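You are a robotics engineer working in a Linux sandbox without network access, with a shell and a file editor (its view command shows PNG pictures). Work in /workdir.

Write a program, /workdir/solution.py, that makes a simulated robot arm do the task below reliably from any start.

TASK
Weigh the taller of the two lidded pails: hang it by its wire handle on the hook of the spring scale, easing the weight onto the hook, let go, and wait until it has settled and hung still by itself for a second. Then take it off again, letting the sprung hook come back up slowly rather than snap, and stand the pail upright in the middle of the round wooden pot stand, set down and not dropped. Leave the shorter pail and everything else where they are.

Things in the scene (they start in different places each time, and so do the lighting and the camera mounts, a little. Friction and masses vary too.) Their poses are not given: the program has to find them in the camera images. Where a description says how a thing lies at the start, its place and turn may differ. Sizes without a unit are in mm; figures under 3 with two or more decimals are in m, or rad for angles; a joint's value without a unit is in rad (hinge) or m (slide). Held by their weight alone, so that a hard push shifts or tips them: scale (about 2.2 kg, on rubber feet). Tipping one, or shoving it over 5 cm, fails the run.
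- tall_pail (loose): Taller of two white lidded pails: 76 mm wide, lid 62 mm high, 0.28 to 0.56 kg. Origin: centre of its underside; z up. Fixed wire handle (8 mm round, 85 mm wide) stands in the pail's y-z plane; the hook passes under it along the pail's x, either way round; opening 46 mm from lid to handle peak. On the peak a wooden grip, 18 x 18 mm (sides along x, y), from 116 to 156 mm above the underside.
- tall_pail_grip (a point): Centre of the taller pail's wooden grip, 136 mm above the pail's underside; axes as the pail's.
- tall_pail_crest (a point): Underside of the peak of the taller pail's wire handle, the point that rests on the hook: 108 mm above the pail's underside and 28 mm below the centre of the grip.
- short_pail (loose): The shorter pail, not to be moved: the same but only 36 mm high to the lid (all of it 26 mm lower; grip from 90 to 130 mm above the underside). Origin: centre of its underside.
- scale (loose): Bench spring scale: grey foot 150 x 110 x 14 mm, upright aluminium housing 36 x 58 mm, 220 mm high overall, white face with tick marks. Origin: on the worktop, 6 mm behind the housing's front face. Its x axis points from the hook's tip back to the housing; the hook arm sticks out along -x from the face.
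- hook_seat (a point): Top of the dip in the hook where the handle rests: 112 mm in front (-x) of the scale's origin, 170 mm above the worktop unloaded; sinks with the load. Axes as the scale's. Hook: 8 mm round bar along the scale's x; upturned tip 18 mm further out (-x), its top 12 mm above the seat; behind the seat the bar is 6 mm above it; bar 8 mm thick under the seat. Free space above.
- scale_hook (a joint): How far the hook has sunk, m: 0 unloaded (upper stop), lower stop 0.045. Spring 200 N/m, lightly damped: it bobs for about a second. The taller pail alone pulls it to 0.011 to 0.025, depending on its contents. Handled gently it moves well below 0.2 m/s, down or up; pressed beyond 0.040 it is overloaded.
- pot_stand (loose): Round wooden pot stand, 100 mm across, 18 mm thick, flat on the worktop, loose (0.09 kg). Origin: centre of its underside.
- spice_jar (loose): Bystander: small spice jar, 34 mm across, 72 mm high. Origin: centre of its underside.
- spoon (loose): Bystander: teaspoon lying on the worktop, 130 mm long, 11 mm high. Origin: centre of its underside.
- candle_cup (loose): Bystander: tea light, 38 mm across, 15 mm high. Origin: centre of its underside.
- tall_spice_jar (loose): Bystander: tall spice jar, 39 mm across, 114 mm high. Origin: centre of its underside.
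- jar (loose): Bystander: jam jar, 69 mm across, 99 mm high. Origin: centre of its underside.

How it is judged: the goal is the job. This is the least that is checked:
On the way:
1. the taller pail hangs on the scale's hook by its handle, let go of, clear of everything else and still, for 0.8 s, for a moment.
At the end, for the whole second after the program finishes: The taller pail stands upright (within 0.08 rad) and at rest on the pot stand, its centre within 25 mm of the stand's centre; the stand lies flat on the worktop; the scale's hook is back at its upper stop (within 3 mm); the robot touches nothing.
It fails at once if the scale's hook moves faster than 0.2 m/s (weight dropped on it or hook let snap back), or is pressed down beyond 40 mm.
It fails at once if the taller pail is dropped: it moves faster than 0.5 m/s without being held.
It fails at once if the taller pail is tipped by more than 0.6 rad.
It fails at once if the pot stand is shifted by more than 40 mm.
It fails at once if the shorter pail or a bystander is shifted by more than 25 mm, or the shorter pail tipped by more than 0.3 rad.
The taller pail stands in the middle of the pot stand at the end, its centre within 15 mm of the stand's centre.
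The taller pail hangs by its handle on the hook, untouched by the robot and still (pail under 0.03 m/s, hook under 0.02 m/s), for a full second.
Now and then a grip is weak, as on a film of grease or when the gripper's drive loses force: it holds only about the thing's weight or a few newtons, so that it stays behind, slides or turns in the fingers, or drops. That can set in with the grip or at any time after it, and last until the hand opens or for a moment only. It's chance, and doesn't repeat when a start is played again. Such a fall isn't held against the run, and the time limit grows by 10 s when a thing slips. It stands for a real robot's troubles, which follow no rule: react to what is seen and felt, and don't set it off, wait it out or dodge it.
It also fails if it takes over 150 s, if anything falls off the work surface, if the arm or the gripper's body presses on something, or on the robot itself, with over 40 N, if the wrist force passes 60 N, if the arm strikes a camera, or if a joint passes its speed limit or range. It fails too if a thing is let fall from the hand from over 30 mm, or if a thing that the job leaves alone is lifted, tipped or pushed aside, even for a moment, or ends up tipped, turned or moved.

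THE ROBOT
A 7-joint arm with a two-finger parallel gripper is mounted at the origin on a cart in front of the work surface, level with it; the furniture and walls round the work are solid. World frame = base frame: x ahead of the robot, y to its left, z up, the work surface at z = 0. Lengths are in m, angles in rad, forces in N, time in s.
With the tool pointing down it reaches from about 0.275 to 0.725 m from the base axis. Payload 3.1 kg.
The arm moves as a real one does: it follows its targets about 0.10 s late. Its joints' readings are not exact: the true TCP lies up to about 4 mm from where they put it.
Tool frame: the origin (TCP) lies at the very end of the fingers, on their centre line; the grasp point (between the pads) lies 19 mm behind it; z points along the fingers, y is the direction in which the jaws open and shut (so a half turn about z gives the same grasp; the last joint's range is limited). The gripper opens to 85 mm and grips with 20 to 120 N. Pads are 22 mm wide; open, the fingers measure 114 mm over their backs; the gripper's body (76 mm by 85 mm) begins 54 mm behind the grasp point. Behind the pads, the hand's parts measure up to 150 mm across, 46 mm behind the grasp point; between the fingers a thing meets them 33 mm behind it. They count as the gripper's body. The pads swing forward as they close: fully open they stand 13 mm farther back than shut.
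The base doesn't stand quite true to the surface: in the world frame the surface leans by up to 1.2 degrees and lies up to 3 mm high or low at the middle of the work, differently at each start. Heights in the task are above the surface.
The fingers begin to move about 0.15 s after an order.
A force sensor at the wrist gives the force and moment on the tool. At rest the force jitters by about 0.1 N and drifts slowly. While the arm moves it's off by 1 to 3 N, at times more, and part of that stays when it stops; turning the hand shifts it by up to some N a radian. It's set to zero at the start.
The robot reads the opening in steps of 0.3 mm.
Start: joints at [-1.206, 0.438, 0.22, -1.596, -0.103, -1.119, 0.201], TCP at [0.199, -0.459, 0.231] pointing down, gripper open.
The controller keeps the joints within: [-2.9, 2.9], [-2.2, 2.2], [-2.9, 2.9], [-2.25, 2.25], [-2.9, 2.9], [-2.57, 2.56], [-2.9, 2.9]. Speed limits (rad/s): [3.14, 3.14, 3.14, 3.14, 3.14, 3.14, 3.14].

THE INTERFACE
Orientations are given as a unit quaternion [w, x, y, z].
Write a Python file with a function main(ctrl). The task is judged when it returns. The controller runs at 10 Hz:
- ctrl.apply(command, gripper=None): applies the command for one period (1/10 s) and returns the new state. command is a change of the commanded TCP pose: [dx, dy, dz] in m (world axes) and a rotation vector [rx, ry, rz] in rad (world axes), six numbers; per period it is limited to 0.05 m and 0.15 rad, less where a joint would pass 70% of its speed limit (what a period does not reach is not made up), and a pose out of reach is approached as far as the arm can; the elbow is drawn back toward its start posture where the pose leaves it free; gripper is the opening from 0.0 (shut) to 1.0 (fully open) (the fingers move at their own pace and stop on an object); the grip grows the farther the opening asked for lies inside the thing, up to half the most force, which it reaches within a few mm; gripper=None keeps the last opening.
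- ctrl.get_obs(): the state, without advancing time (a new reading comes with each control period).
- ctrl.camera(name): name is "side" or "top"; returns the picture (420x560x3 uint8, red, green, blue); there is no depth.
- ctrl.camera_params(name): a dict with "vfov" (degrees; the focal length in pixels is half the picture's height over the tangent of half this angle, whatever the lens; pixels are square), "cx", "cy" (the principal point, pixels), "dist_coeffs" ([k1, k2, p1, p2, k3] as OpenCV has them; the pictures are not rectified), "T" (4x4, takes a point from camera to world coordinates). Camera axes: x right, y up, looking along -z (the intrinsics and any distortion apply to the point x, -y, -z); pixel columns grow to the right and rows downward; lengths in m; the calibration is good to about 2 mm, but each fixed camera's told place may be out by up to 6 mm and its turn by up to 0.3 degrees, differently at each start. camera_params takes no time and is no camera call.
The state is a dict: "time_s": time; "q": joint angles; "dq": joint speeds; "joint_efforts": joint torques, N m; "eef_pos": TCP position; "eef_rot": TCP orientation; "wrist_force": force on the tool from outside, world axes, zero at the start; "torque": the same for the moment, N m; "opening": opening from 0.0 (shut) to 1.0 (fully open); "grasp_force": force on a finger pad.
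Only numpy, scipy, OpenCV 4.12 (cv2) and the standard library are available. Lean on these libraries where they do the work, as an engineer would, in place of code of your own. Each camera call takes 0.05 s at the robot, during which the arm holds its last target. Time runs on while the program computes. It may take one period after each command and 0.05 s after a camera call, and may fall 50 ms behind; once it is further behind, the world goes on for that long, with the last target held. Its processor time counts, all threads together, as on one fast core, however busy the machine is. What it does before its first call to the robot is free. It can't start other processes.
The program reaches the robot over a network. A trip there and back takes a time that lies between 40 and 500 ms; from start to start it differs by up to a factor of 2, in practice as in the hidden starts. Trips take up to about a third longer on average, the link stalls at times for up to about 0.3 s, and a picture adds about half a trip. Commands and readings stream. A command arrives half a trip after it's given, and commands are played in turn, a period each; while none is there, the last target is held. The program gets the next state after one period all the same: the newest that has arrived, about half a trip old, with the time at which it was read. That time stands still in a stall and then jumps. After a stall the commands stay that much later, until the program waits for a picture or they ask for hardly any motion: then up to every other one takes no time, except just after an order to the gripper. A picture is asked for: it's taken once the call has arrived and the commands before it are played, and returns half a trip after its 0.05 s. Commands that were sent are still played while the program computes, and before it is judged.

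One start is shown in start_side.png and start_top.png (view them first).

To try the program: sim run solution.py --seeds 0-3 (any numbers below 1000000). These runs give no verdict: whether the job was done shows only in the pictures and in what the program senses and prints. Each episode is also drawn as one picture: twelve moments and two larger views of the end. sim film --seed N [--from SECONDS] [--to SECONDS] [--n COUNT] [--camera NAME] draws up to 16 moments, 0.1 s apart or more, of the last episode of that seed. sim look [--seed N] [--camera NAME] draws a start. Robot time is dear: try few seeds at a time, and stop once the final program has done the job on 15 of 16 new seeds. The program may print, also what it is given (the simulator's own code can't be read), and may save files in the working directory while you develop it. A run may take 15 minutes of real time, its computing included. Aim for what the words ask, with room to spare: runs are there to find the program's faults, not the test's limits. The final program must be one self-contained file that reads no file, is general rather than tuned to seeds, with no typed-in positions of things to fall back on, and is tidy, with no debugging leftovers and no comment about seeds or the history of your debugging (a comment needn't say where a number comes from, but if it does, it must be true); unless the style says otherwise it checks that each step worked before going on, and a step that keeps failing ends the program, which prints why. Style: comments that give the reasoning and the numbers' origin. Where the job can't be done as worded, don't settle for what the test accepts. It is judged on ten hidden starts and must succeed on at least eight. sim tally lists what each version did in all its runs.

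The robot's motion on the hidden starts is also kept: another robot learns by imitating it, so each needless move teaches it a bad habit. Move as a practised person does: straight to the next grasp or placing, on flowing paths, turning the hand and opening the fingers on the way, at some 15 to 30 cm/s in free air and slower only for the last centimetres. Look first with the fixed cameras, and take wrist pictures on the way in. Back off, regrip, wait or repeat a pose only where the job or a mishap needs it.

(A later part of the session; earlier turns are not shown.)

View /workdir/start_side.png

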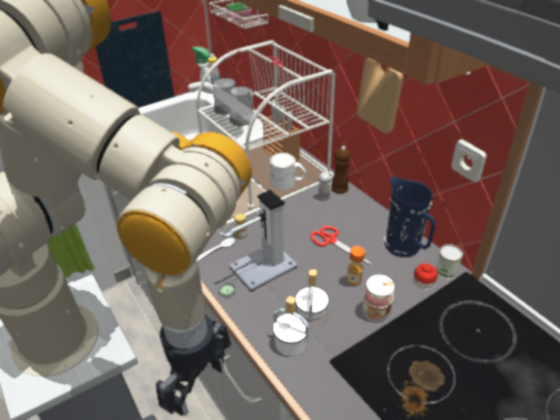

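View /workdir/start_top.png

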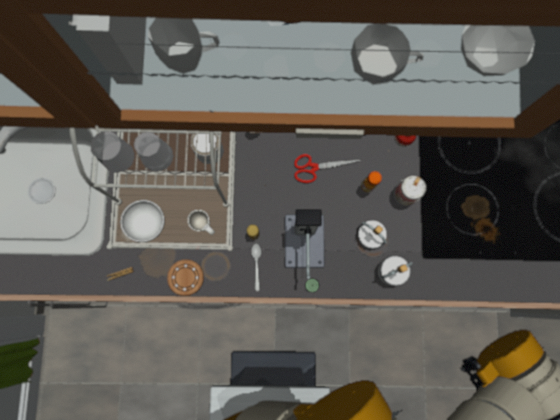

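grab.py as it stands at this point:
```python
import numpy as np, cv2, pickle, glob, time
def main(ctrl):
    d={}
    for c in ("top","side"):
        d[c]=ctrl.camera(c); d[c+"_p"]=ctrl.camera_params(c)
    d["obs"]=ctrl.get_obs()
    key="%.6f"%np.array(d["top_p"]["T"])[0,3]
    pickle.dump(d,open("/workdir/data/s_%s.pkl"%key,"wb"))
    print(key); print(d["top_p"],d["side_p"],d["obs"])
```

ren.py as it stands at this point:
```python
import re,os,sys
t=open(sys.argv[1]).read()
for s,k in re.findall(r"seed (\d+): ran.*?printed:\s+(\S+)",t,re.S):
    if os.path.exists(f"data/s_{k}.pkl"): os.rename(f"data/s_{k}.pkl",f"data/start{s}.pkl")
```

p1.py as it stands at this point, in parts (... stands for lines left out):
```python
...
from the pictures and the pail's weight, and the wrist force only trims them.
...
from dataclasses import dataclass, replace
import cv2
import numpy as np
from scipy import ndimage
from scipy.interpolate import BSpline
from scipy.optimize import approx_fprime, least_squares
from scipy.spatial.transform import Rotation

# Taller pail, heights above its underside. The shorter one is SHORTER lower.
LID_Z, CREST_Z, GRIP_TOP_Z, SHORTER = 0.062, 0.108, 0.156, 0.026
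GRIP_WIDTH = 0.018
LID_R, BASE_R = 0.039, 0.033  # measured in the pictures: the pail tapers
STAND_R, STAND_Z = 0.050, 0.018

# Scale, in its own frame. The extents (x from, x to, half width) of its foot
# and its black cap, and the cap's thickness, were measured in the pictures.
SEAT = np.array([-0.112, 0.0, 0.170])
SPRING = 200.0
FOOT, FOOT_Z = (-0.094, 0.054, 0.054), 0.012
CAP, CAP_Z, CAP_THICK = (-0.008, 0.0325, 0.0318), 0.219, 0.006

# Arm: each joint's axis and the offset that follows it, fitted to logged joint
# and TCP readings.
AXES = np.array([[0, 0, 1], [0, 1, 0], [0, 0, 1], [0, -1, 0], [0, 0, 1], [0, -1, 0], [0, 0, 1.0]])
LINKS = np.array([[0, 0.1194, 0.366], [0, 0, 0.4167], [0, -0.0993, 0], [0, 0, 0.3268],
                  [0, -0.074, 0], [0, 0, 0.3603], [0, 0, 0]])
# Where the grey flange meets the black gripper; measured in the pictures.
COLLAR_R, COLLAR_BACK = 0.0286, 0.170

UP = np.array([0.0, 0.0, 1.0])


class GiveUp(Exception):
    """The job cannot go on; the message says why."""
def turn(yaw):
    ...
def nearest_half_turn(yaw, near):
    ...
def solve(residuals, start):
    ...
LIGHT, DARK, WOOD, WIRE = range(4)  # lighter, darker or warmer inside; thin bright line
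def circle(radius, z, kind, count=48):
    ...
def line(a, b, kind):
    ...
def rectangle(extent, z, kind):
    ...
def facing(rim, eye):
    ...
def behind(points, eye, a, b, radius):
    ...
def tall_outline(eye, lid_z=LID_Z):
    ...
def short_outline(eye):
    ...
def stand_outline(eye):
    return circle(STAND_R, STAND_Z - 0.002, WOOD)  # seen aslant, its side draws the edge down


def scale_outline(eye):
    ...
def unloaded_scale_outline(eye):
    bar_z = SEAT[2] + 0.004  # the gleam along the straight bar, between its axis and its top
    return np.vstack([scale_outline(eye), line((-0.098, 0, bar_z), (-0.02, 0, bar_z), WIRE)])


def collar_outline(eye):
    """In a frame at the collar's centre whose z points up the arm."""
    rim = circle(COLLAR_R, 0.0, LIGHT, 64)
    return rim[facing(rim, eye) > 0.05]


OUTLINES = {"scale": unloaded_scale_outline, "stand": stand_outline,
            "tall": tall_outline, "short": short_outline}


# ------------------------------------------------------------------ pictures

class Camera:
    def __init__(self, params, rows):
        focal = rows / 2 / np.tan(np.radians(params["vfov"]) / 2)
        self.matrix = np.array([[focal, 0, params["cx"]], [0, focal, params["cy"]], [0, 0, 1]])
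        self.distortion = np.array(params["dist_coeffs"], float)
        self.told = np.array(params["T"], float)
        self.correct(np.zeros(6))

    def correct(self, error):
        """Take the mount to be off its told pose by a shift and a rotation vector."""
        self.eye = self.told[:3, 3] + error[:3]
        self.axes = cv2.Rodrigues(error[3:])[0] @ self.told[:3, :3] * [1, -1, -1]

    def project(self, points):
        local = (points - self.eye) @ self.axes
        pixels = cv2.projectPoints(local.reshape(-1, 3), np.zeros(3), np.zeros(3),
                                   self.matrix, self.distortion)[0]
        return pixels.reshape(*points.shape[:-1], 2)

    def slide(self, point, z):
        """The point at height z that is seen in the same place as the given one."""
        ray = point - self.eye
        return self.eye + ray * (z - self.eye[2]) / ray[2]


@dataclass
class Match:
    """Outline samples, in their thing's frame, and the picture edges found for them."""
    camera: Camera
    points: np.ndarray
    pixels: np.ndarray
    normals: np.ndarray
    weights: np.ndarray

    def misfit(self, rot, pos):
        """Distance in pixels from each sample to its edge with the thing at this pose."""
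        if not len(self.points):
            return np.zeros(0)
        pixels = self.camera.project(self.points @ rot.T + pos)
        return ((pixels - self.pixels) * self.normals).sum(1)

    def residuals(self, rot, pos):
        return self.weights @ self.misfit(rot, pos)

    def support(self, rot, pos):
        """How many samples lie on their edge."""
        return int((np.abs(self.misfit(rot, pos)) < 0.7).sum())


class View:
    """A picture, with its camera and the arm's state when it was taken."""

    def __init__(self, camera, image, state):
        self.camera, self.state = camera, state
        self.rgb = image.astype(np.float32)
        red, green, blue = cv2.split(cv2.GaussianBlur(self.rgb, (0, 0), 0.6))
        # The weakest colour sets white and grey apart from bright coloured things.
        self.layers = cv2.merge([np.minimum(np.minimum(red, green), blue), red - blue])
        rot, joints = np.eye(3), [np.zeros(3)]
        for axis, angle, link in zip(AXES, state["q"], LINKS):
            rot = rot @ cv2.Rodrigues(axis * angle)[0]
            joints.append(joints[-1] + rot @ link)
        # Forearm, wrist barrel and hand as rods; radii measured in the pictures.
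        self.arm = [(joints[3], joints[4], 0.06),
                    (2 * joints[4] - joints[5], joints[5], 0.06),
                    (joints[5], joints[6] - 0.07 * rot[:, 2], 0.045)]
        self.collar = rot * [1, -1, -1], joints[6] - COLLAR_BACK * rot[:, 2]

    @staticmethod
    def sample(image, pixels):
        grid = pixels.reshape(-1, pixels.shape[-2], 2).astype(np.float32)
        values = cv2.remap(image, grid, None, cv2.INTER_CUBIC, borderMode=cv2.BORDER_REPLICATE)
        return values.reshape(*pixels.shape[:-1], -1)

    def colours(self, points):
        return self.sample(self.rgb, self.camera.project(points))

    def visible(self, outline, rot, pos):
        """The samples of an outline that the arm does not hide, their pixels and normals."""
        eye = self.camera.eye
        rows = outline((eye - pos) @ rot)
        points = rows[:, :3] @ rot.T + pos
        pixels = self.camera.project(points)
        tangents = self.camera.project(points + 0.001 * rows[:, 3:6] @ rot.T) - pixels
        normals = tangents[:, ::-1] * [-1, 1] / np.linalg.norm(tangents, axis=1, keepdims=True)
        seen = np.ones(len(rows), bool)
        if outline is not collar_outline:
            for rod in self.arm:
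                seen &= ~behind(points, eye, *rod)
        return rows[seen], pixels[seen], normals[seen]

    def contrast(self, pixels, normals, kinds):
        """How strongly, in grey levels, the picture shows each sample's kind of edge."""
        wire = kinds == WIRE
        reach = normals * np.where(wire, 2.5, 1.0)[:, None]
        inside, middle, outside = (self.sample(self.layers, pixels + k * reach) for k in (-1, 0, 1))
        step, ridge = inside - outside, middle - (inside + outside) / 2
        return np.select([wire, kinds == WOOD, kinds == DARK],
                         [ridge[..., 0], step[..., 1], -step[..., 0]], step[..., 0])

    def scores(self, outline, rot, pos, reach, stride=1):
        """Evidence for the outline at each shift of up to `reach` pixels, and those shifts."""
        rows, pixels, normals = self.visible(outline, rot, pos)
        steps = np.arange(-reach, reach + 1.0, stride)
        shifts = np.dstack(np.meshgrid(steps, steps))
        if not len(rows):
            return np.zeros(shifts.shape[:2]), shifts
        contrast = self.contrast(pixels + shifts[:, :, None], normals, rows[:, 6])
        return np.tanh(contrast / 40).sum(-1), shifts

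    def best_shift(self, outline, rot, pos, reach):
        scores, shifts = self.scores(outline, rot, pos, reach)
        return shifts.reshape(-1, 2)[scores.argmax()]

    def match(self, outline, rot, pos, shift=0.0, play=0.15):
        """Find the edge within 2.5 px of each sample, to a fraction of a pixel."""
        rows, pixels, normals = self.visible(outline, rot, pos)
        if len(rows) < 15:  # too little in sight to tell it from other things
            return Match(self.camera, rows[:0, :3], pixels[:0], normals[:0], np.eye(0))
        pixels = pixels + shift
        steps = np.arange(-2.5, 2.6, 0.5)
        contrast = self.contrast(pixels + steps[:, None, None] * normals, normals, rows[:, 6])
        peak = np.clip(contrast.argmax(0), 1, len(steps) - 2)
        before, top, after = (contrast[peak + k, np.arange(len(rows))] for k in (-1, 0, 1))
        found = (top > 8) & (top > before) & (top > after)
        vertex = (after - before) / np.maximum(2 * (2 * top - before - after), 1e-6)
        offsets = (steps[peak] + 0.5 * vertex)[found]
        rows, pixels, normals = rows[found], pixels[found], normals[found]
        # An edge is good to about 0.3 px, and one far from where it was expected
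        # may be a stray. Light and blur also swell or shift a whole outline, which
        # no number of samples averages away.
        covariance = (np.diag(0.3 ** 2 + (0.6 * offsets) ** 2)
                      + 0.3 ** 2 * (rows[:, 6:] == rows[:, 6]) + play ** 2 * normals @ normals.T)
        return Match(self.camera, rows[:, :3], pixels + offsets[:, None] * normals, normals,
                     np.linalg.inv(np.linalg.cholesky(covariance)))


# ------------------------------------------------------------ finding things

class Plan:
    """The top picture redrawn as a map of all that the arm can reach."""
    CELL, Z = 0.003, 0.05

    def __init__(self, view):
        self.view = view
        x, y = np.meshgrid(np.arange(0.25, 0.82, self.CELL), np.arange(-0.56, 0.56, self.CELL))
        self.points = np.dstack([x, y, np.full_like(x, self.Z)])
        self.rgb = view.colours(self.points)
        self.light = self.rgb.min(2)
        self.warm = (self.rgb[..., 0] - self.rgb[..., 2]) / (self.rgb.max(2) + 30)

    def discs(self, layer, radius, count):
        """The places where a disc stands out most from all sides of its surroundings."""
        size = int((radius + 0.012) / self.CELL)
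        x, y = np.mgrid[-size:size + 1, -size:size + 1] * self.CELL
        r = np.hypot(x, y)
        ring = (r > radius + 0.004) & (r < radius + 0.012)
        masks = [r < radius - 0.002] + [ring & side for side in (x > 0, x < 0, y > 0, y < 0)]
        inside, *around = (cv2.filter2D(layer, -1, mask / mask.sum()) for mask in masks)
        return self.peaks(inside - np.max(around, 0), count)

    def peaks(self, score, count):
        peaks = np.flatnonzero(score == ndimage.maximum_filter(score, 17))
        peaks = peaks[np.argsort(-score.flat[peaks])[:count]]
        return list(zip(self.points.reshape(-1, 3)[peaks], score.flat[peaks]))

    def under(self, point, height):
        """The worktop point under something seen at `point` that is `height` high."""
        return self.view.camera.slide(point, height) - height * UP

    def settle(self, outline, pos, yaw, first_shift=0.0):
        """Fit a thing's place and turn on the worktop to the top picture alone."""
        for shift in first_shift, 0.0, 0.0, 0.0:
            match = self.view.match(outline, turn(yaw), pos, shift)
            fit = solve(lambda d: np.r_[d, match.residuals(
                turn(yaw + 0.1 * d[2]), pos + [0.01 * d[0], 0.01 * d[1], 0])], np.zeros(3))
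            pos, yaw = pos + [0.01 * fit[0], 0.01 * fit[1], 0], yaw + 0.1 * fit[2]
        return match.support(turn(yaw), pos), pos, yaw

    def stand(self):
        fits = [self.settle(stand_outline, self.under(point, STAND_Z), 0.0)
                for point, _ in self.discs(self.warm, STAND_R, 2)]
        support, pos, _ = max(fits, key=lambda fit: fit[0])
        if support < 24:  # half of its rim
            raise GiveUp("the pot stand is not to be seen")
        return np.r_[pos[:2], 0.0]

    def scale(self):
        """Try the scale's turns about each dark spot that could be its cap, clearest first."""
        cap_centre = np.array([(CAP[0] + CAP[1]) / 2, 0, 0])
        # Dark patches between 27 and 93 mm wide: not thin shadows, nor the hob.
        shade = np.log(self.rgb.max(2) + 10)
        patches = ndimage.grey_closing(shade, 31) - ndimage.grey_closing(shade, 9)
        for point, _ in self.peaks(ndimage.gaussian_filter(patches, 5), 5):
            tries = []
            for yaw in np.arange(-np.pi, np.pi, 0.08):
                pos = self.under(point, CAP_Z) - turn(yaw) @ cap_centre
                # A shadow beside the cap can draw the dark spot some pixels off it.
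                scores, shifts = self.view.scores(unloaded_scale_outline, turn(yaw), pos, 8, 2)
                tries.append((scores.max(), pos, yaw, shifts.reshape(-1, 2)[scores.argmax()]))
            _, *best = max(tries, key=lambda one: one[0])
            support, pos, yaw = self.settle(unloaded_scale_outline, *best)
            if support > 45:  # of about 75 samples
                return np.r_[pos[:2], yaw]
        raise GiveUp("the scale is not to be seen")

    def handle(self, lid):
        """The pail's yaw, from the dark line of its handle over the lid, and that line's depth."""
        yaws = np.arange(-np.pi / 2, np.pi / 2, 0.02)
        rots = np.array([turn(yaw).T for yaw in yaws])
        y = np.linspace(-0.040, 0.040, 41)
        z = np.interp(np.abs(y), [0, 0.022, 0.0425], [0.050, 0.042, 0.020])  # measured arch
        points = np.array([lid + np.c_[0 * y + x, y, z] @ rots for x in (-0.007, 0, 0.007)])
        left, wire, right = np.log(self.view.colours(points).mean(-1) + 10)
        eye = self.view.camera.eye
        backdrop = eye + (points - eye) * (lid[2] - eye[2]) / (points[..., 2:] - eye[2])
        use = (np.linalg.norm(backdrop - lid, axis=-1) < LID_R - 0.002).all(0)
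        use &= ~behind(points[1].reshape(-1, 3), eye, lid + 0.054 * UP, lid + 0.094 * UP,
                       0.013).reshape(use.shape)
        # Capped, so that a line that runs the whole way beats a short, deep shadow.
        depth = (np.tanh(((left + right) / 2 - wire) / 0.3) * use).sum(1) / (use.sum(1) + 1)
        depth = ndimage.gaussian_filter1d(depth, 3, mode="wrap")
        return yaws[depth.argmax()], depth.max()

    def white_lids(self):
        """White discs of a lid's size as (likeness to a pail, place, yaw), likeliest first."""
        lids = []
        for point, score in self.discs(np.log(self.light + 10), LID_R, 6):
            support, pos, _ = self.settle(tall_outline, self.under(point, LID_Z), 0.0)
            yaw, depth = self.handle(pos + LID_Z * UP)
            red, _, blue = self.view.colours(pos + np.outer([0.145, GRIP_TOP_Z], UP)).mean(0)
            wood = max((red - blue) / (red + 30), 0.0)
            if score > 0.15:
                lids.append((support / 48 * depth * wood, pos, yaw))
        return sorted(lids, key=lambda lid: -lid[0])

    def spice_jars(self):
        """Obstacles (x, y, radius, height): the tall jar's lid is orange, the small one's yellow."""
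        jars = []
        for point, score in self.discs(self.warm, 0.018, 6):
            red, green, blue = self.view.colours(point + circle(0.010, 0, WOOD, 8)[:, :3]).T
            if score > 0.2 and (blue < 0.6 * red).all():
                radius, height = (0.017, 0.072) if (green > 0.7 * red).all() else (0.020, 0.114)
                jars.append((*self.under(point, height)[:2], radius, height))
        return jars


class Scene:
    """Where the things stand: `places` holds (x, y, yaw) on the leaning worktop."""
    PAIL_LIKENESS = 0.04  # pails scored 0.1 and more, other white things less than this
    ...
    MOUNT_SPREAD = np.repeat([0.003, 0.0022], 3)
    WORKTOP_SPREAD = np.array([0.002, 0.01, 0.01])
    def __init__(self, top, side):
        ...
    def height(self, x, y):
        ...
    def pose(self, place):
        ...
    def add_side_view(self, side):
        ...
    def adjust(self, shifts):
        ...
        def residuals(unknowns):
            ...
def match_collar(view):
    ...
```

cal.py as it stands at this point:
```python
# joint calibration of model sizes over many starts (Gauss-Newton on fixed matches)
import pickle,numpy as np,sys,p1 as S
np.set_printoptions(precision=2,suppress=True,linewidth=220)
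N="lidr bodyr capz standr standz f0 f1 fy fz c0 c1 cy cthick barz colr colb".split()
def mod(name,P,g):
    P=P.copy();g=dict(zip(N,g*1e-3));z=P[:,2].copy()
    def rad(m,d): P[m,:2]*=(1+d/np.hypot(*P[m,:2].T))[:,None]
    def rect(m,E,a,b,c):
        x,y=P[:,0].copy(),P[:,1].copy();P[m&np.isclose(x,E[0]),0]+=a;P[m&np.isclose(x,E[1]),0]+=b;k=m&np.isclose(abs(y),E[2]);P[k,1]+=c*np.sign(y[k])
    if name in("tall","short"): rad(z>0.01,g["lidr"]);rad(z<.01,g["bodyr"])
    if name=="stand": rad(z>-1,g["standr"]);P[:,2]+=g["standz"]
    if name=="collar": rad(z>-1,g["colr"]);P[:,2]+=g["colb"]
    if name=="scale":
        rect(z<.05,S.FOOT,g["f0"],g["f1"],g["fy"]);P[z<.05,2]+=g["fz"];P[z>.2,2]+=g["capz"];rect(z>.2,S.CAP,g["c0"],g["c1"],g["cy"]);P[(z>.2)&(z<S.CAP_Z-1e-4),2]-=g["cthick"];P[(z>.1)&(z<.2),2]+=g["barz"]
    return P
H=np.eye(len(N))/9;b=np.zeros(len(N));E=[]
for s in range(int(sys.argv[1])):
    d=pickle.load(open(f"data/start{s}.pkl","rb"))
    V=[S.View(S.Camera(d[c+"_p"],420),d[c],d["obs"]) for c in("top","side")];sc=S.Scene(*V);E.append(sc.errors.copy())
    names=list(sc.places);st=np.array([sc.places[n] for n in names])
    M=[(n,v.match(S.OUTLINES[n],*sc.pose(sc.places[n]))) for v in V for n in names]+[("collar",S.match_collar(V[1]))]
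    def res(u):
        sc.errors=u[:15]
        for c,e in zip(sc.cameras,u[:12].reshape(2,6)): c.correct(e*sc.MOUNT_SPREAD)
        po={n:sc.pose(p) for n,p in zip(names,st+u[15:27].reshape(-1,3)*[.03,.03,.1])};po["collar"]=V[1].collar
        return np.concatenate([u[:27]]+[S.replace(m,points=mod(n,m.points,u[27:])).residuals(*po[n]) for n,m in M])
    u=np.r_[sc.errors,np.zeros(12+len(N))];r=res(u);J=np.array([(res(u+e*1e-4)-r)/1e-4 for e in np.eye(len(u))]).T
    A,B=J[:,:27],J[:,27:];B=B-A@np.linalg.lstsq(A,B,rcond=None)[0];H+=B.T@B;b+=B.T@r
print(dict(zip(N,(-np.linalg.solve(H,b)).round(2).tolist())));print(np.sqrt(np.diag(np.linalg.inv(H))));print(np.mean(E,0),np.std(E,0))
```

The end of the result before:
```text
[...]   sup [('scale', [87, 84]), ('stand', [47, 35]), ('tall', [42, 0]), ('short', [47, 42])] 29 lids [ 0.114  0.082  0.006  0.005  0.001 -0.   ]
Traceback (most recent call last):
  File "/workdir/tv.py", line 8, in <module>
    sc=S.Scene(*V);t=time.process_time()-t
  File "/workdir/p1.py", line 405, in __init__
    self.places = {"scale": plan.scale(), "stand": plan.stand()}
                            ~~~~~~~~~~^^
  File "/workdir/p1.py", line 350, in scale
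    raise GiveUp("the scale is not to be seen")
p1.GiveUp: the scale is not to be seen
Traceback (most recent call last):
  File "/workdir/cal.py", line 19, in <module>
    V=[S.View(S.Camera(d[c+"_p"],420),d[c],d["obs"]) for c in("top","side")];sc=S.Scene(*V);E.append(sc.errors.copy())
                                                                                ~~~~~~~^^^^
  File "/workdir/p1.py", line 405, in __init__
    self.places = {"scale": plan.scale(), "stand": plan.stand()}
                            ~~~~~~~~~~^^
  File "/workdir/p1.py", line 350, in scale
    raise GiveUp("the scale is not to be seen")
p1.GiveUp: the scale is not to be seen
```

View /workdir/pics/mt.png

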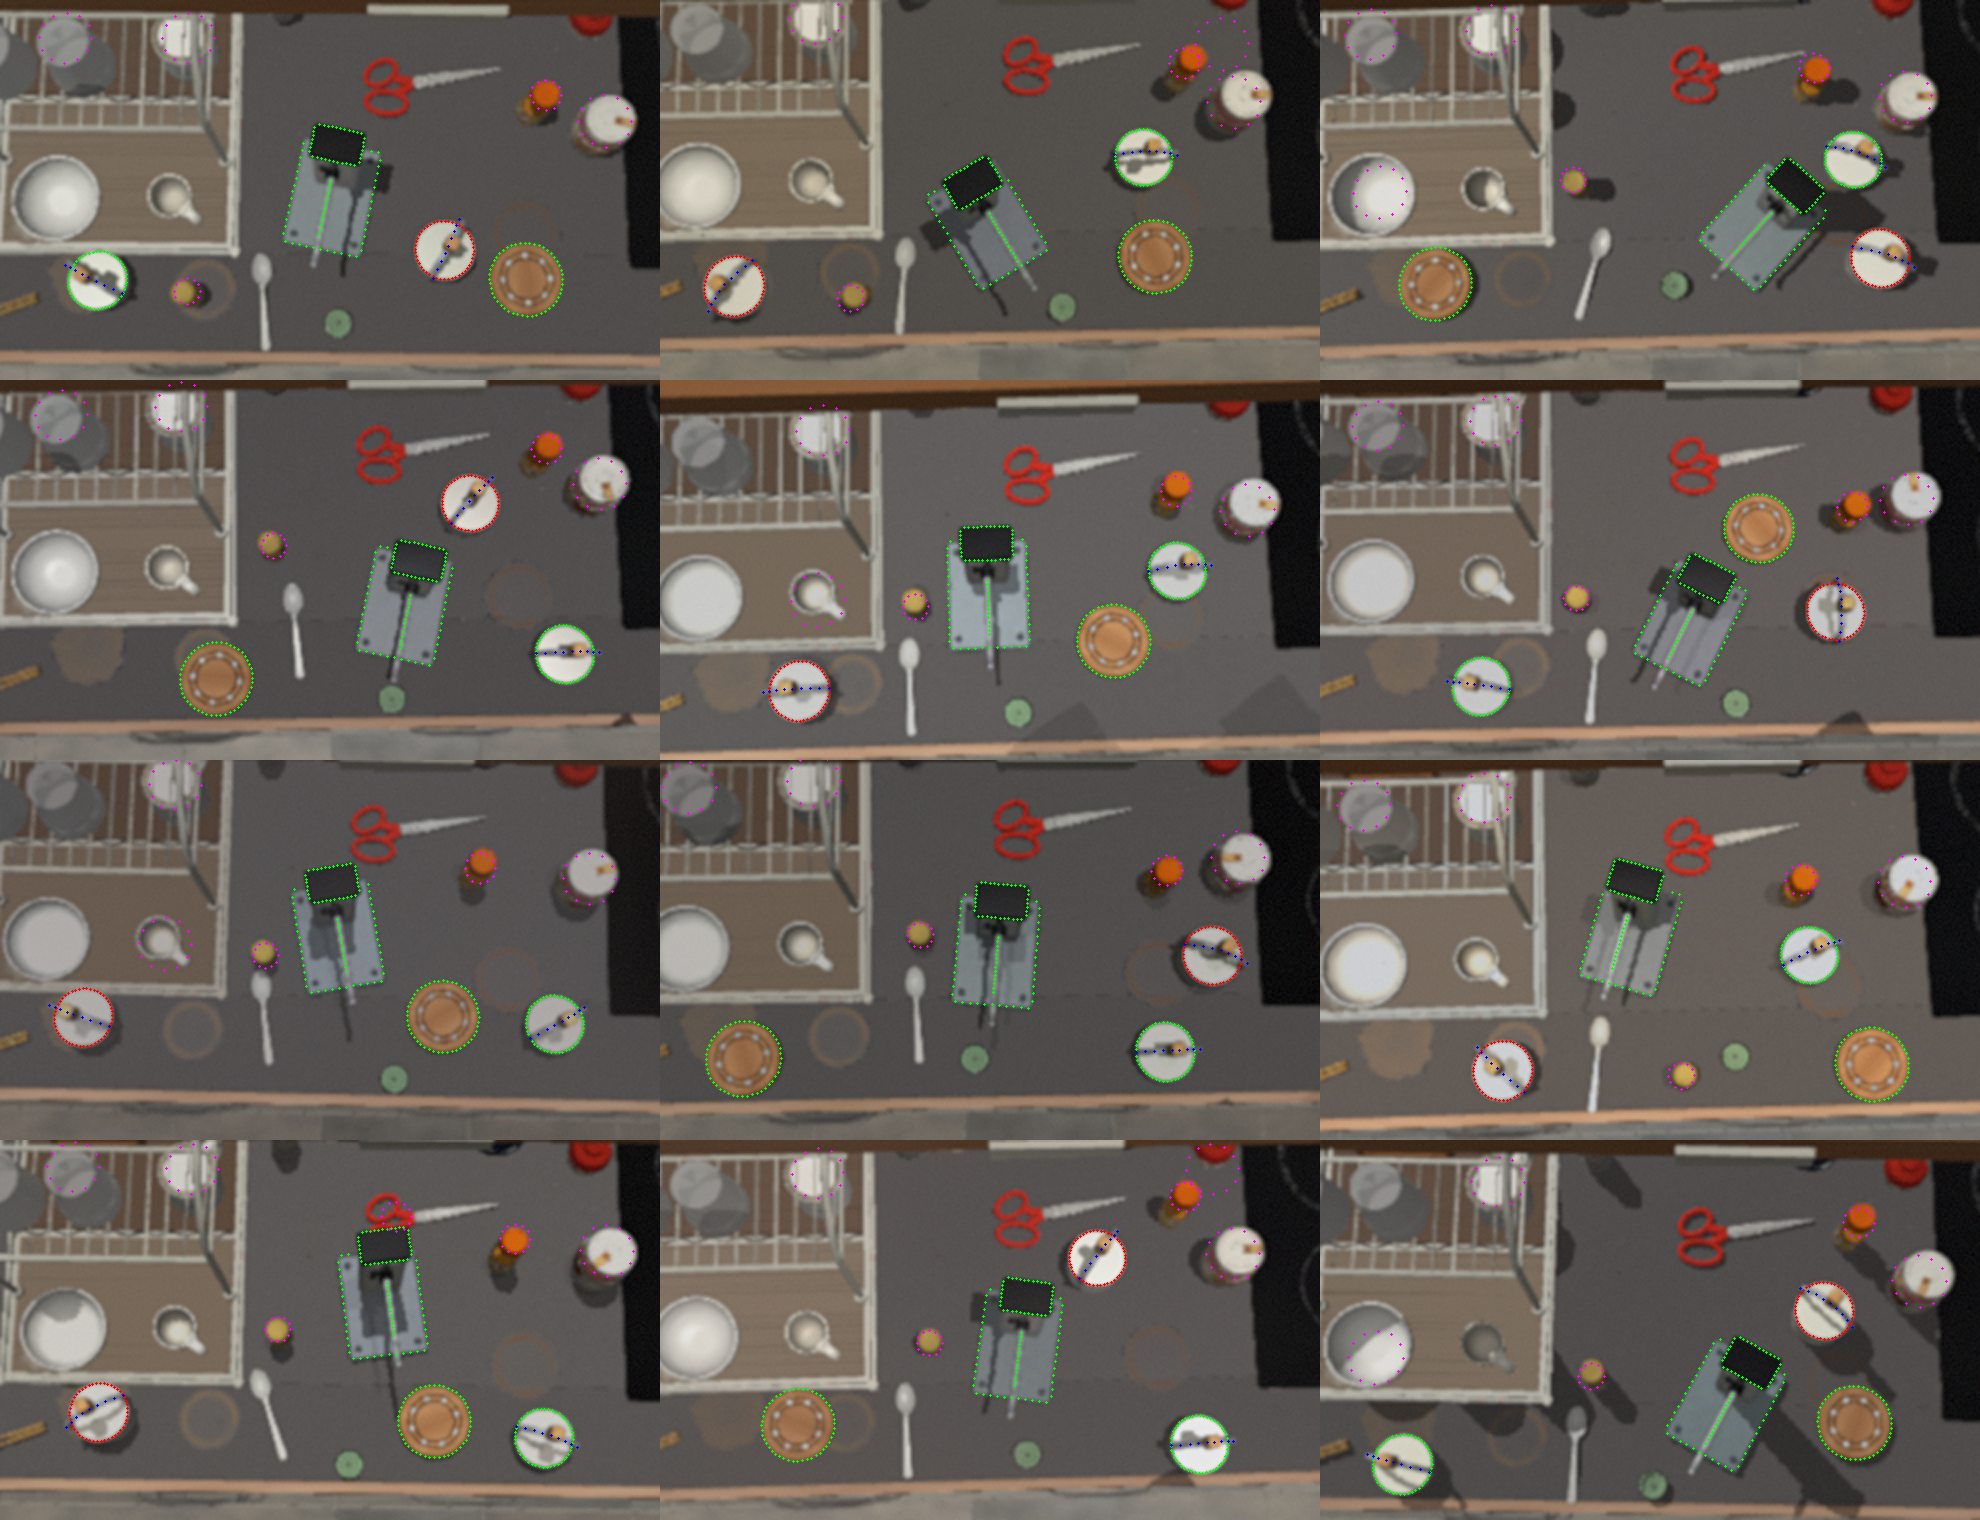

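```bash
cd /workdir; python3 - <<'E'
s=open("p1.py").read()
a=s.index('        """Fit a thing\'s place and turn'); b=s.index("    def stand(self)")
s=s[:a]+'''        """Fit a thing's place and turn to the top picture alone; it may lean with the worktop."""
        def pose(d):
            return (cv2.Rodrigues(d[2:] * [0.01, 0.01, 0.1])[0] @ rot,
                    pos + [0.01 * d[0], 0.01 * d[1], 0])

        rot = turn(yaw)
        for shift in first_shift, 0.0, 0.0, 0.0:
            match = self.view.match(outline, rot, pos, shift)
            rot, pos = pose(solve(lambda d: np.r_[d, match.residuals(*pose(d))], np.zeros(5)))
        return match.support(rot, pos), pos, np.arctan2(rot[1, 0], rot[0, 0])

'''+s[b:]
s=s.replace("self.discs(np.log(self.light + 10), LID_R, 6)","self.discs(self.light / np.median(self.light), LID_R, 6)").replace("if score > 0.15:","if score > 0.25:").replace("if support > 45:  # of about 75 samples","if support > 50:  # of about 95 samples")
s=s.replace("pails scored 0.1 and more","pails scored 0.08 and more")
open("p1.py","w").write(s)
E
export OMP_NUM_THREADS=1; cat > ts.py <<'E'
import pickle,numpy as np,p1 as S,cv2,sys
np.set_printoptions(precision=3,suppress=True,linewidth=220)
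for s in range(int(sys.argv[1])):
    d=pickle.load(open(f"data/start{s}.pkl","rb"));v=S.View(S.Camera(d["top_p"],420),d["top"],d["obs"]);p=S.Plan(v)
    o=p.settle
    def f(*a):
        r=o(*a);print(s,a[1],round(a[2],2),a[3],r);return r
    p.settle=f
    try:p.scale()
    except Exception as e:print(e)
    print("    ",np.array([x[1] for x in p.discs(p.light/np.median(p.light),S.LID_R,6)]))
E
python3 ts.py 12; python3 cal.py 12
```

```text
0 [ 0.615 -0.022  0.   ] -0.18 [-2. -2.] (87, array([ 0.621, -0.016,  0.   ]), np.float64(-0.20145151249856985))
     [1.017 0.97  0.755 0.718 0.589 0.532]
1 [ 0.526 -0.494  0.   ] 3.1 [-8.  4.] (11, array([ 0.517, -0.494,  0.   ]), np.float64(3.1359714080332286))
1 [ 0.538 -0.009  0.   ] 0.54 [ 0. -4.] (86, array([ 0.546, -0.011,  0.   ]), np.float64(0.524745240017825))
     [1.058 0.993 0.975 0.824 0.513 0.382]
2 [ 0.517 -0.277  0.   ] 0.46 [ 6. -6.] (13, array([ 0.531, -0.294,  0.   ]), np.float64(0.47293738182903045))
2 [ 0.547 -0.195  0.   ] -0.74 [-2. -2.] (87, array([ 0.552, -0.187,  0.   ]), np.float64(-0.7700299305970114))
     [1.14  1.021 0.932 0.851 0.749 0.569]
3 [0.502 0.068 0.   ] -1.54 [-4. -4.] (26, array([0.514, 0.079, 0.   ]), np.float64(-1.5684251653591463))
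3 [ 0.551 -0.126  0.   ] -0.18 [0. 0.] (82, array([ 0.557, -0.127,  0.   ]), np.float64(-0.21599541400385405))
     [1.263 1.149 1.109 0.874 0.541 0.406]
4 [ 0.593 -0.028  0.   ] -0.02 [ 0. -4.] (82, array([ 0.6  , -0.027,  0.   ]), np.float64(0.004156500145337088))
     [0.995 0.888 0.807 0.78  0.432 0.351]
5 [ 0.537 -0.087  0.   ] -0.5 [ 2. -2.] (77, array([ 0.544, -0.088,  0.   ]), np.float64(-0.4791190663802113))
     [1.073 0.977 0.843 0.795 0.412 0.4  ]
6 [0.424 0.263 0.   ] -2.98 [ 4. -2.] (16, array([0.431, 0.248, 0.   ]), np.float64(-2.940505351398429))
6 [ 0.427 -0.305  0.   ] 3.02 [ 6. -2.] (16, array([ 0.431, -0.321,  0.   ]), np.float64(3.0097995155491515))
6 [ 0.613 -0.04   0.   ] 0.22 [-2. -6.] (87, array([ 0.625, -0.037,  0.   ]), np.float64(0.19991719259393334))
     [0.874 0.812 0.708 0.591 0.402 0.337]
7 [ 0.597 -0.061  0.   ] -0.1 [-2. -2.] (84, array([ 0.604, -0.056,  0.   ]), np.float64(-0.09503057427500602))
     [1.093 1.026 0.847 0.815 0.443 0.419]
8 [ 0.522 -0.494  0.   ] -3.14 [-2.  4.] (12, array([ 0.511, -0.49 ,  0.   ]), np.float64(-3.1207912649500047))
8 [ 0.669 -0.408  0.   ] -0.34 [-8. -2.] (12, array([ 0.678, -0.382,  0.   ]), np.float64(-0.257869671114302))
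8 [0.424 0.089 0.   ] -1.7 [6. 4.] (25, array([0.41 , 0.082, 0.   ]), np.float64(-1.7027412699290352))
8 [ 0.637 -0.013  0.   ] -0.34 [ 0. -2.] (84, array([ 0.643, -0.012,  0.   ]), np.float64(-0.3048790787981398))
     [1.075 1.005 0.995 0.832 0.473 0.468]
9 [ 0.656 -0.075  0.   ] 0.14 [ 0. -2.] (71, array([ 0.661, -0.075,  0.   ]), np.float64(0.13712443921237005))
     [1.064 0.93  0.721 0.646 0.506 0.429]
10 [ 0.53  -0.499  0.   ] 3.02 [4. 6.] (11, array([ 0.518, -0.514,  0.   ]), np.float64(3.124517961920836))
10 [ 0.593 -0.084  0.   ] -0.18 [0. 0.] (87, array([ 0.59 , -0.084,  0.   ]), np.float64(-0.16171854017673493))
     [1.267 1.174 1.03  0.693 0.462 0.424]
11 [ 0.522 -0.132  0.   ] -0.5 [ 0. -2.] (87, array([ 0.528, -0.134,  0.   ]), np.float64(-0.48822183881693054))
     [1.141 1.094 1.084 0.912 0.821 0.325]
{'lidr': -0.32, 'bodyr': -0.81, 'capz': -0.34, 'standr': -0.99, 'standz': -0.84, 'f0': 0.61, 'f1': -1.44, 'fy': -0.63, 'fz': 0.6, 'c0': 0.34, 'c1': 0.45, 'cy': -0.14, 'cthick': 0.12, 'barz': 2.05, 'colr': 0.08, 'colb': 4.03}
[0.13 0.17 0.4  0.18 0.39 1.49 1.5  0.19 0.39 1.49 1.49 0.17 0.35 0.47 0.14 1.  ]
[-0.1  -0.55  0.19  0.4  -0.78 -0.01  0.44 -0.84  0.51 -0.52  0.24 -0.18 -1.29  0.21  0.7 ] [0.55 0.62 0.65 0.47 0.61 0.42 0.49 0.94 0.75 0.44 0.57 0.59 0.83 1.18 0.85]
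```

```bash
cd /workdir; sed -i 's/; print(d\["top_p"\].*//' grab.py; sim run grab.py --seeds 12-35 > grab2.log; python3 ren.py grab2.log; grep -o "([0-9.]* s)" grab2.log | tr '\n' ' '
python3 - <<'E'
s=open("p1.py").read()
s=s.replace("patches = ndimage.grey_closing(shade, 31) - ndimage.grey_closing(shade, 9)","around = np.minimum(ndimage.grey_closing(shade, 31), np.median(shade))\n        patches = around - ndimage.grey_closing(shade, 9)").replace("gaussian_filter(patches, 5), 5)","gaussian_filter(patches, 4), 8)")
s=s.replace("0.0286, 0.170","0.0286, 0.174").replace("0.039, 0.033","0.0387, 0.0322").replace("circle(STAND_R, STAND_Z - 0.002, WOOD)  # seen aslant, its side draws the edge down","circle(STAND_R - 0.001, STAND_Z - 0.003, WOOD)  # where its rim is measured to show").replace("SEAT[2] + 0.004  # the gleam along the straight bar, between its axis and its top","SEAT[2] + 0.006  # the gleam along the top of the straight bar").replace("(-0.094, 0.054, 0.054)","(-0.094, 0.053, 0.0535)")
open("p1.py","w").write(s)
s=open("cal.py").read()
s=s.replace('colr colb"','colr colb pu pv"').replace("points=mod(n,m.points,u[27:]))","points=mod(n,m.points,u[27:]),pixels=m.pixels+u[-2:])")
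open("cal.py","w").write(s)
E
export OMP_NUM_THREADS=1; python3 ts.py 36 | grep -v "^  " | cut -d' ' -f1 | uniq -c | awk '{printf $1" "}'; python3 cal.py 36; python3 tv.py 24 36 | grep -v err;python3 tv.py 12 24 | grep -v err
```

```text
(2.32 s) (2.34 s) (2.85 s) (2.88 s) (2.79 s) (2.74 s) (2.53 s) (2.32 s) (2.93 s) (2.66 s) (2.98 s) (2.75 s) (2.47 s) (2.43 s) (2.39 s) (2.58 s) (2.48 s) (2.54 s) (2.51 s) (2.71 s) (3.08 s) (2.75 s) (2.88 s) (3.03 s) 1 2 1 6 4 5 2 3 4 4 2 1 6 3 2 5 3 2 2 2 1 4 3 1 3 1 4 1 7 1 2 8 1 4 1 1 2 24 cpu 0.62 lead 39.7 {'scale': array([ 0.607, -0.083, -0.086]), 'stand': array([ 0.552, -0.298,  0.   ]), 'tall': array([ 0.454,  0.195, -0.091]), 'short': array([ 0.436, -0.25 , -0.311])} 
  sup [('scale', [84, 84]), ('stand', [48, 34]), ('tall', [47, 0]), ('short', [47, 54])] 29 lids [0.141 0.134 0.019 0.011 0.002 0.002]
25 cpu 0.37 lead 53.0 {'scale': array([ 0.617, -0.022, -0.058]), 'stand': array([0.434, 0.215, 0.   ]), 'tall': array([ 0.55 , -0.214, -1.571]), 'short': array([ 0.443, -0.389,  0.409])} 
  sup [('scale', [85, 60]), ('stand', [48, 0]), ('tall', [44, 40]), ('short', [45, 38])] 23 lids [0.292 0.262 0.006 0.005 0.003 0.001]
26 cpu 0.68 lead 36.6 {'scale': array([ 0.558, -0.085, -0.047]), 'stand': array([ 0.474, -0.329,  0.   ]), 'tall': array([ 0.583, -0.254, -0.831]), 'short': array([0.455, 0.29 , 0.069])} 
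  sup [('scale', [70, 84]), ('stand', [48, 26]), ('tall', [44, 53]), ('short', [48, 0])] 28 lids [0.284 0.216 0.008 0.003 0.002 0.   ]
12 cpu 0.83 lead 18.5 {'scale': array([ 0.535, -0.079, -0.262]), 'stand': array([ 0.549, -0.301,  0.   ]), 'tall': array([ 0.438,  0.241, -1.031]), 'short': array([ 0.656, -0.175,  0.329])} 
  sup [('scale', [77, 70]), ('stand', [48, 31]), ('tall', [46, 0]), ('short', [46, 43])] 29 lids [0.247 0.175 0.014 0.005 0.    0.   ]
13 cpu 0.62 lead 38.1 {'scale': array([ 0.637, -0.042,  0.205]), 'stand': array([ 0.469, -0.186,  0.   ]), 'tall': array([ 0.453,  0.293, -0.531]), 'short': array([ 0.537, -0.305,  0.209])} 
  sup [('scale', [84, 84]), ('stand', [48, 22]), ('tall', [46, 0]), ('short', [47, 48])] 30 lids [0.246 0.235 0.012 0.003 0.002 0.   ]
14 cpu 0.55 lead 42.9 {'scale': array([ 0.655, -0.066,  0.186]), 'stand': array([0.457, 0.277, 0.   ]), 'tall': array([ 0.481, -0.347,  1.189]), 'short': array([ 0.616, -0.272, -0.751])} 
  sup [('scale', [73, 72]), ('stand', [48, 0]), ('tall', [41, 37]), ('short', [46, 55])] 29 lids [0.307 0.199 0.016 0.008 0.002 0.   ]
15 cpu 0.84 lead 28.6 {'scale': array([ 0.574, -0.099, -0.435]), 'stand': array([ 0.667, -0.225,  0.   ]), 'tall': array([ 0.529, -0.236, -1.091]), 'short': array([0.463, 0.245, 0.249])} 
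  sup [('scale', [77, 76]), ('stand', [48, 33]), ('tall', [42, 51]), ('short', [45, 0])] 29 lids [0.184 0.161 0.007 0.002 0.002 0.   ]
16 cpu 0.58 lead 30.1 {'scale': array([ 0.601, -0.028,  0.215]), 'stand': array([ 0.432, -0.271,  0.   ]), 'tall': array([ 0.457,  0.147, -0.751]), 'short': array([ 0.58 , -0.302, -0.051])} 
  sup [('scale', [87, 78]), ('stand', [47, 39]), ('tall', [46, 0]), ('short', [44, 51])] 29 lids [0.22  0.144 0.009 0.005 0.002 0.   ]
17 cpu 0.48 lead 34.9 {'scale': array([ 0.606, -0.083,  0.046]), 'stand': array([ 0.462, -0.273,  0.   ]), 'tall': array([ 0.569, -0.334, -0.691]), 'short': array([ 0.427,  0.206, -0.171])} 
  sup [('scale', [85, 81]), ('stand', [48, 32]), ('tall', [42, 54]), ('short', [47, 0])] 25 lids [0.308 0.237 0.007 0.005 0.    0.   ]
18 cpu 0.48 lead 71.9 {'scale': array([ 0.613, -0.069,  0.25 ]), 'stand': array([0.475, 0.277, 0.   ]), 'tall': array([ 0.591, -0.326,  1.509]), 'short': array([ 0.448, -0.35 ,  0.149])} 
  sup [('scale', [85, 79]), ('stand', [48, 0]), ('tall', [45, 48]), ('short', [48, 49])] 29 lids [0.298 0.19  0.008 0.004 0.003 0.   ]
Traceback (most recent call last):
  File "/workdir/cal.py", line 19, in <module>
    V=[S.View(S.Camera(d[c+"_p"],420),d[c],d["obs"]) for c in("top","side")];sc=S.Scene(*V);E.append(sc.errors.copy())
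                                                                                ~~~~~~~^^^^
  File "/workdir/p1.py", line 409, in __init__
    self.places = {"scale": plan.scale(), "stand": plan.stand()}
                                                   ~~~~~~~~~~^^
  File "/workdir/p1.py", line 333, in stand
    raise GiveUp("the pot stand is not to be seen")
p1.GiveUp: the pot stand is not to be seen
Traceback (most recent call last):
  File "/workdir/tv.py", line 8, in <module>
    sc=S.Scene(*V);t=time.process_time()-t
  File "/workdir/p1.py", line 409, in __init__
    self.places = {"scale": plan.scale(), "stand": plan.stand()}
                                                   ~~~~~~~~~~^^
  File "/workdir/p1.py", line 333, in stand
    raise GiveUp("the pot stand is not to be seen")
p1.GiveUp: the pot stand is not to be seen
Traceback (most recent call last):
  File "/workdir/tv.py", line 8, in <module>
    sc=S.Scene(*V);t=time.process_time()-t
  File "/workdir/p1.py", line 409, in __init__
    self.places = {"scale": plan.scale(), "stand": plan.stand()}
                                                   ~~~~~~~~~~^^
  File "/workdir/p1.py", line 333, in stand
    raise GiveUp("the pot stand is not to be seen")
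p1.GiveUp: the pot stand is not to be seen
```

```bash
cd /workdir; python3 - <<'E'
s=open("p1.py").read()
a=s.index("        # Dark patches between");b=s.index("            tries = []")
s=s[:a]+'''        # Dark patches of about the cap's size: not thin shadows, nor the wide hob.
        shade = ndimage.grey_closing(self.rgb.mean(2), 8)
        dark = np.clip(1 - shade / np.median(shade), 0, 0.7) ** 2
        patches = ndimage.gaussian_filter(dark, 4) - 2 * ndimage.uniform_filter(dark, 50)
        for point, _ in self.peaks(patches, 8):
'''+s[b:]
s=s.replace("first_shift=0.0):","reach=4):").replace("for shift in first_shift, 0.0","for shift in self.view.best_shift(outline, rot, pos, reach), 0.0")
s=s.replace('''                scores, shifts = self.view.scores(unloaded_scale_outline, turn(yaw), pos, 8, 2)
                tries.append((scores.max(), pos, yaw, shifts.reshape(-1, 2)[scores.argmax()]))
            _, *best = max(tries, key=lambda one: one[0])
            support, pos, yaw = self.settle(unloaded_scale_outline, *best)''','''                scores, _ = self.view.scores(unloaded_scale_outline, turn(yaw), pos, 8, 2)
                tries.append((scores.max(), pos, yaw))
            _, pos, yaw = max(tries, key=lambda one: one[0])
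            support, pos, yaw = self.settle(unloaded_scale_outline, pos, yaw, 9)''')
s=s.replace("self.discs(self.warm, STAND_R, 2)","self.discs(self.warm, STAND_R, 4)")
open("p1.py","w").write(s)
E
export OMP_NUM_THREADS=1; python3 ts.py 36 | grep -v "^  " | cut -d' ' -f1 | uniq -c | awk '{printf $1" "}'; python3 - <<'E'
import pickle,numpy as np,p1 as S
np.set_printoptions(precision=3,suppress=True,linewidth=220)
for s in range(36):
    d=pickle.load(open(f"data/start{s}.pkl","rb"));v=S.View(S.Camera(d["top_p"],420),d["top"],d["obs"]);p=S.Plan(v)
    print(s,[(round(float(sc),2),(r:=p.settle(S.stand_outline,p.under(pt,.018),0))[0],int(1000*np.linalg.norm(r[1]-p.under(pt,.018)))) for pt,sc in p.discs(p.warm,.05,3)],[(round(float(sc),2),(r:=p.settle(S.tall_outline,p.under(pt,.062),0))[0],int(1000*np.linalg.norm(r[1]-p.under(pt,.062)))) for pt,sc in p.discs(p.light/np.median(p.light),.039,6)])
E
python3 cal.py 36
```

```text
1 1 1 2 1 2 2 2 1 2 2 1 2 1 1 3 1 1 1 1 1 1 1 1 2 1 2 1 2 1 1 8 1 2 1 1 1 0 [(0.33, 48, 1), (0.26, 10, 5), (0.21, 13, 3)] [(1.02, 46, 0), (0.97, 19, 3), (0.76, 36, 5), (0.72, 18, 2), (0.59, 26, 4), (0.53, 11, 13)]
1 [(0.33, 48, 1), (0.25, 10, 10), (0.24, 15, 6)] [(1.06, 6, 3), (0.99, 43, 1), (0.98, 44, 0), (0.82, 17, 10), (0.51, 16, 12), (0.38, 10, 9)]
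2 [(0.37, 0, 0), (0.3, 48, 2), (0.26, 11, 5)] [(1.14, 46, 0), (1.02, 41, 2), (0.93, 17, 1), (0.85, 21, 13), (0.75, 14, 6), (0.57, 28, 3)]
3 [(0.29, 48, 2), (0.26, 11, 3), (0.19, 8, 15)] [(1.26, 46, 2), (1.15, 47, 0), (1.11, 25, 1), (0.87, 16, 12), (0.54, 13, 16), (0.41, 12, 8)]
4 [(0.35, 48, 0), (0.26, 9, 5), (0.21, 17, 2)] [(1.0, 20, 4), (0.89, 47, 0), (0.81, 42, 1), (0.78, 20, 13), (0.43, 8, 2), (0.35, 8, 8)]
5 [(0.35, 48, 0), (0.28, 0, 0), (0.25, 10, 6)] [(1.07, 9, 2), (0.98, 46, 1), (0.84, 42, 0), (0.8, 23, 2), (0.41, 12, 9), (0.4, 12, 14)]
6 [(0.34, 48, 1), (0.25, 10, 10), (0.16, 7, 12)] [(0.87, 6, 1), (0.81, 47, 0), (0.71, 22, 9), (0.59, 43, 5), (0.4, 10, 9), (0.34, 26, 5)]
7 [(0.28, 48, 3), (0.27, 10, 5), (0.21, 11, 3)] [(1.09, 7, 1), (1.03, 45, 0), (0.85, 20, 3), (0.81, 44, 3), (0.44, 11, 11), (0.42, 28, 6)]
8 [(0.28, 48, 3), (0.25, 10, 5), (0.2, 17, 4)] [(1.08, 18, 4), (1.0, 45, 1), (1.0, 47, 1), (0.83, 28, 3), (0.47, 0, 2), (0.47, 25, 3)]
9 [(0.36, 48, 1), (0.2, 13, 4), (0.19, 5, 18)] [(1.06, 5, 2), (0.93, 42, 0), (0.72, 29, 11), (0.65, 42, 4), (0.51, 8, 6), (0.43, 23, 3)]
10 [(0.28, 48, 1), (0.25, 11, 9), (0.23, 16, 3)] [(1.27, 47, 2), (1.17, 47, 0), (1.03, 6, 7), (0.69, 17, 5), (0.46, 7, 9), (0.42, 10, 10)]
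11 [(0.34, 48, 1), (0.27, 10, 4), (0.21, 9, 14)] [(1.14, 18, 4), (1.09, 41, 2), (1.08, 46, 0), (0.91, 27, 7), (0.82, 14, 4), (0.32, 24, 13)]
12 [(0.32, 48, 1), (0.27, 10, 4), (0.23, 0, 0)] [(1.07, 8, 5), (1.04, 45, 0), (0.93, 45, 1), (0.81, 16, 1), (0.46, 12, 11), (0.39, 24, 5)]
13 [(0.33, 48, 1), (0.25, 9, 3), (0.19, 13, 2)] [(1.21, 45, 1), (1.12, 46, 0), (1.07, 18, 2), (0.68, 16, 7), (0.48, 27, 5), (0.47, 14, 14)]
14 [(0.3, 48, 0), (0.22, 14, 4), (0.21, 6, 3)] [(1.18, 9, 3), (1.13, 45, 2), (0.85, 41, 0), (0.79, 26, 3), (0.56, 24, 6), (0.54, 7, 6)]
15 [(0.34, 48, 1), (0.24, 9, 4), (0.24, 0, 0)] [(0.9, 17, 1), (0.79, 44, 1), (0.69, 41, 1), (0.63, 22, 4), (0.38, 11, 10), (0.32, 22, 2)]
16 [(0.28, 47, 8), (0.27, 10, 6), (0.19, 4, 4)] [(1.06, 1, 3), (0.94, 46, 2), (0.83, 20, 2), (0.8, 43, 1), (0.4, 10, 10), (0.39, 11, 8)]
17 [(0.3, 48, 0), (0.23, 10, 6), (0.2, 13, 5)] [(1.07, 46, 0), (1.02, 6, 3), (1.02, 40, 2), (0.95, 20, 10), (0.59, 10, 16), (0.33, 26, 11)]
18 [(0.45, 0, 0), (0.29, 48, 0), (0.26, 10, 2)] [(1.22, 46, 1), (1.1, 43, 0), (0.95, 7, 3), (0.87, 25, 6), (0.63, 26, 2), (0.56, 13, 14)]
19 [(0.49, 0, 0), (0.26, 10, 3), (0.25, 48, 3)] [(1.13, 15, 3), (1.06, 44, 1), (0.96, 47, 0), (0.76, 18, 6), (0.51, 18, 13), (0.45, 26, 3)]
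20 [(0.28, 10, 4), (0.28, 48, 1), (0.17, 8, 8)] [(1.07, 42, 1), (1.01, 45, 2), (0.96, 14, 8), (0.94, 12, 3), (0.64, 13, 9), (0.35, 12, 4)]
21 [(0.29, 48, 0), (0.25, 10, 6), (0.22, 15, 2)] [(1.17, 8, 7), (0.9, 47, 2), (0.88, 42, 1), (0.63, 14, 9), (0.47, 13, 12), (0.38, 15, 7)]
22 [(0.35, 48, 0), (0.26, 9, 5), (0.2, 8, 13)] [(1.02, 46, 1), (1.0, 6, 3), (0.84, 44, 1), (0.77, 18, 9), (0.42, 12, 8), (0.4, 12, 9)]
23 [(0.33, 48, 0), (0.27, 12, 6), (0.2, 9, 17)] [(1.2, 44, 1), (1.15, 15, 1), (1.05, 46, 1), (0.79, 14, 4), (0.72, 13, 3), (0.58, 22, 3)]
24 [(0.31, 48, 6), (0.26, 10, 6), (0.24, 0, 0)] [(0.91, 15, 3), (0.76, 41, 0), (0.76, 46, 1), (0.65, 17, 13), (0.4, 10, 3), (0.26, 11, 1)]
25 [(0.25, 10, 4), (0.22, 48, 6), (0.18, 8, 13)] [(1.03, 44, 1), (1.03, 22, 3), (0.82, 43, 1), (0.71, 21, 7), (0.59, 16, 7), (0.3, 25, 13)]
26 [(0.34, 48, 1), (0.26, 10, 5), (0.21, 16, 1)] [(1.08, 43, 0), (1.07, 17, 3), (1.01, 47, 0), (0.85, 15, 6), (0.5, 13, 10), (0.4, 8, 10)]
27 [(0.37, 0, 0), (0.27, 10, 4), (0.26, 46, 3)] [(1.01, 7, 4), (0.87, 42, 0), (0.78, 22, 4), (0.69, 42, 0), (0.52, 12, 9), (0.44, 24, 3)]
28 [(0.32, 0, 0), (0.27, 48, 3), (0.23, 9, 14)] [(1.03, 6, 6), (1.01, 45, 1), (0.89, 40, 2), (0.79, 27, 5), (0.49, 8, 10), (0.43, 31, 3)]
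29 [(0.27, 43, 2), (0.25, 9, 10), (0.22, 17, 0)] [(1.21, 40, 0), (1.04, 43, 1), (0.98, 19, 6), (0.89, 14, 6), (0.56, 13, 15), (0.39, 10, 2)]
30 [(0.34, 48, 1), (0.26, 11, 5), (0.2, 16, 5)] [(1.15, 46, 1), (0.98, 7, 1), (0.7, 27, 5), (0.65, 40, 5), (0.55, 14, 7), (0.31, 11, 3)]
31 [(0.37, 0, 0), (0.33, 48, 1), (0.22, 16, 2)] [(1.08, 10, 6), (0.98, 45, 0), (0.8, 41, 0), (0.69, 24, 14), (0.51, 14, 9), (0.45, 15, 13)]
32 [(0.32, 48, 0), (0.28, 10, 5), (0.23, 15, 8)] [(0.97, 5, 2), (0.75, 44, 2), (0.73, 44, 0), (0.72, 16, 6), (0.46, 9, 7), (0.34, 29, 5)]
33 [(0.36, 48, 2), (0.29, 10, 4), (0.2, 7, 17)] [(1.02, 12, 2), (0.89, 43, 1), (0.8, 45, 1), (0.62, 19, 8), (0.41, 13, 6), (0.37, 10, 8)]
34 [(0.31, 48, 1), (0.22, 10, 5), (0.15, 8, 12)] [(0.97, 6, 7), (0.86, 46, 2), (0.83, 43, 1), (0.75, 13, 3), (0.47, 13, 9), (0.34, 11, 7)]
35 [(0.31, 48, 0), (0.23, 10, 5), (0.2, 14, 2)] [(0.98, 14, 1), (0.93, 40, 0), (0.85, 21, 6), (0.82, 44, 1), (0.58, 17, 10), (0.36, 25, 7)]
Traceback (most recent call last):
  File "/workdir/cal.py", line 19, in <module>
    V=[S.View(S.Camera(d[c+"_p"],420),d[c],d["obs"]) for c in("top","side")];sc=S.Scene(*V);E.append(sc.errors.copy())
                                                                                ~~~~~~~^^^^
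  File "/workdir/p1.py", line 409, in __init__
    self.places = {"scale": plan.scale(), "stand": plan.stand()}
                            ~~~~~~~~~~^^
  File "/workdir/p1.py", line 354, in scale
    raise GiveUp("the scale is not to be seen")
p1.GiveUp: the scale is not to be seen
```

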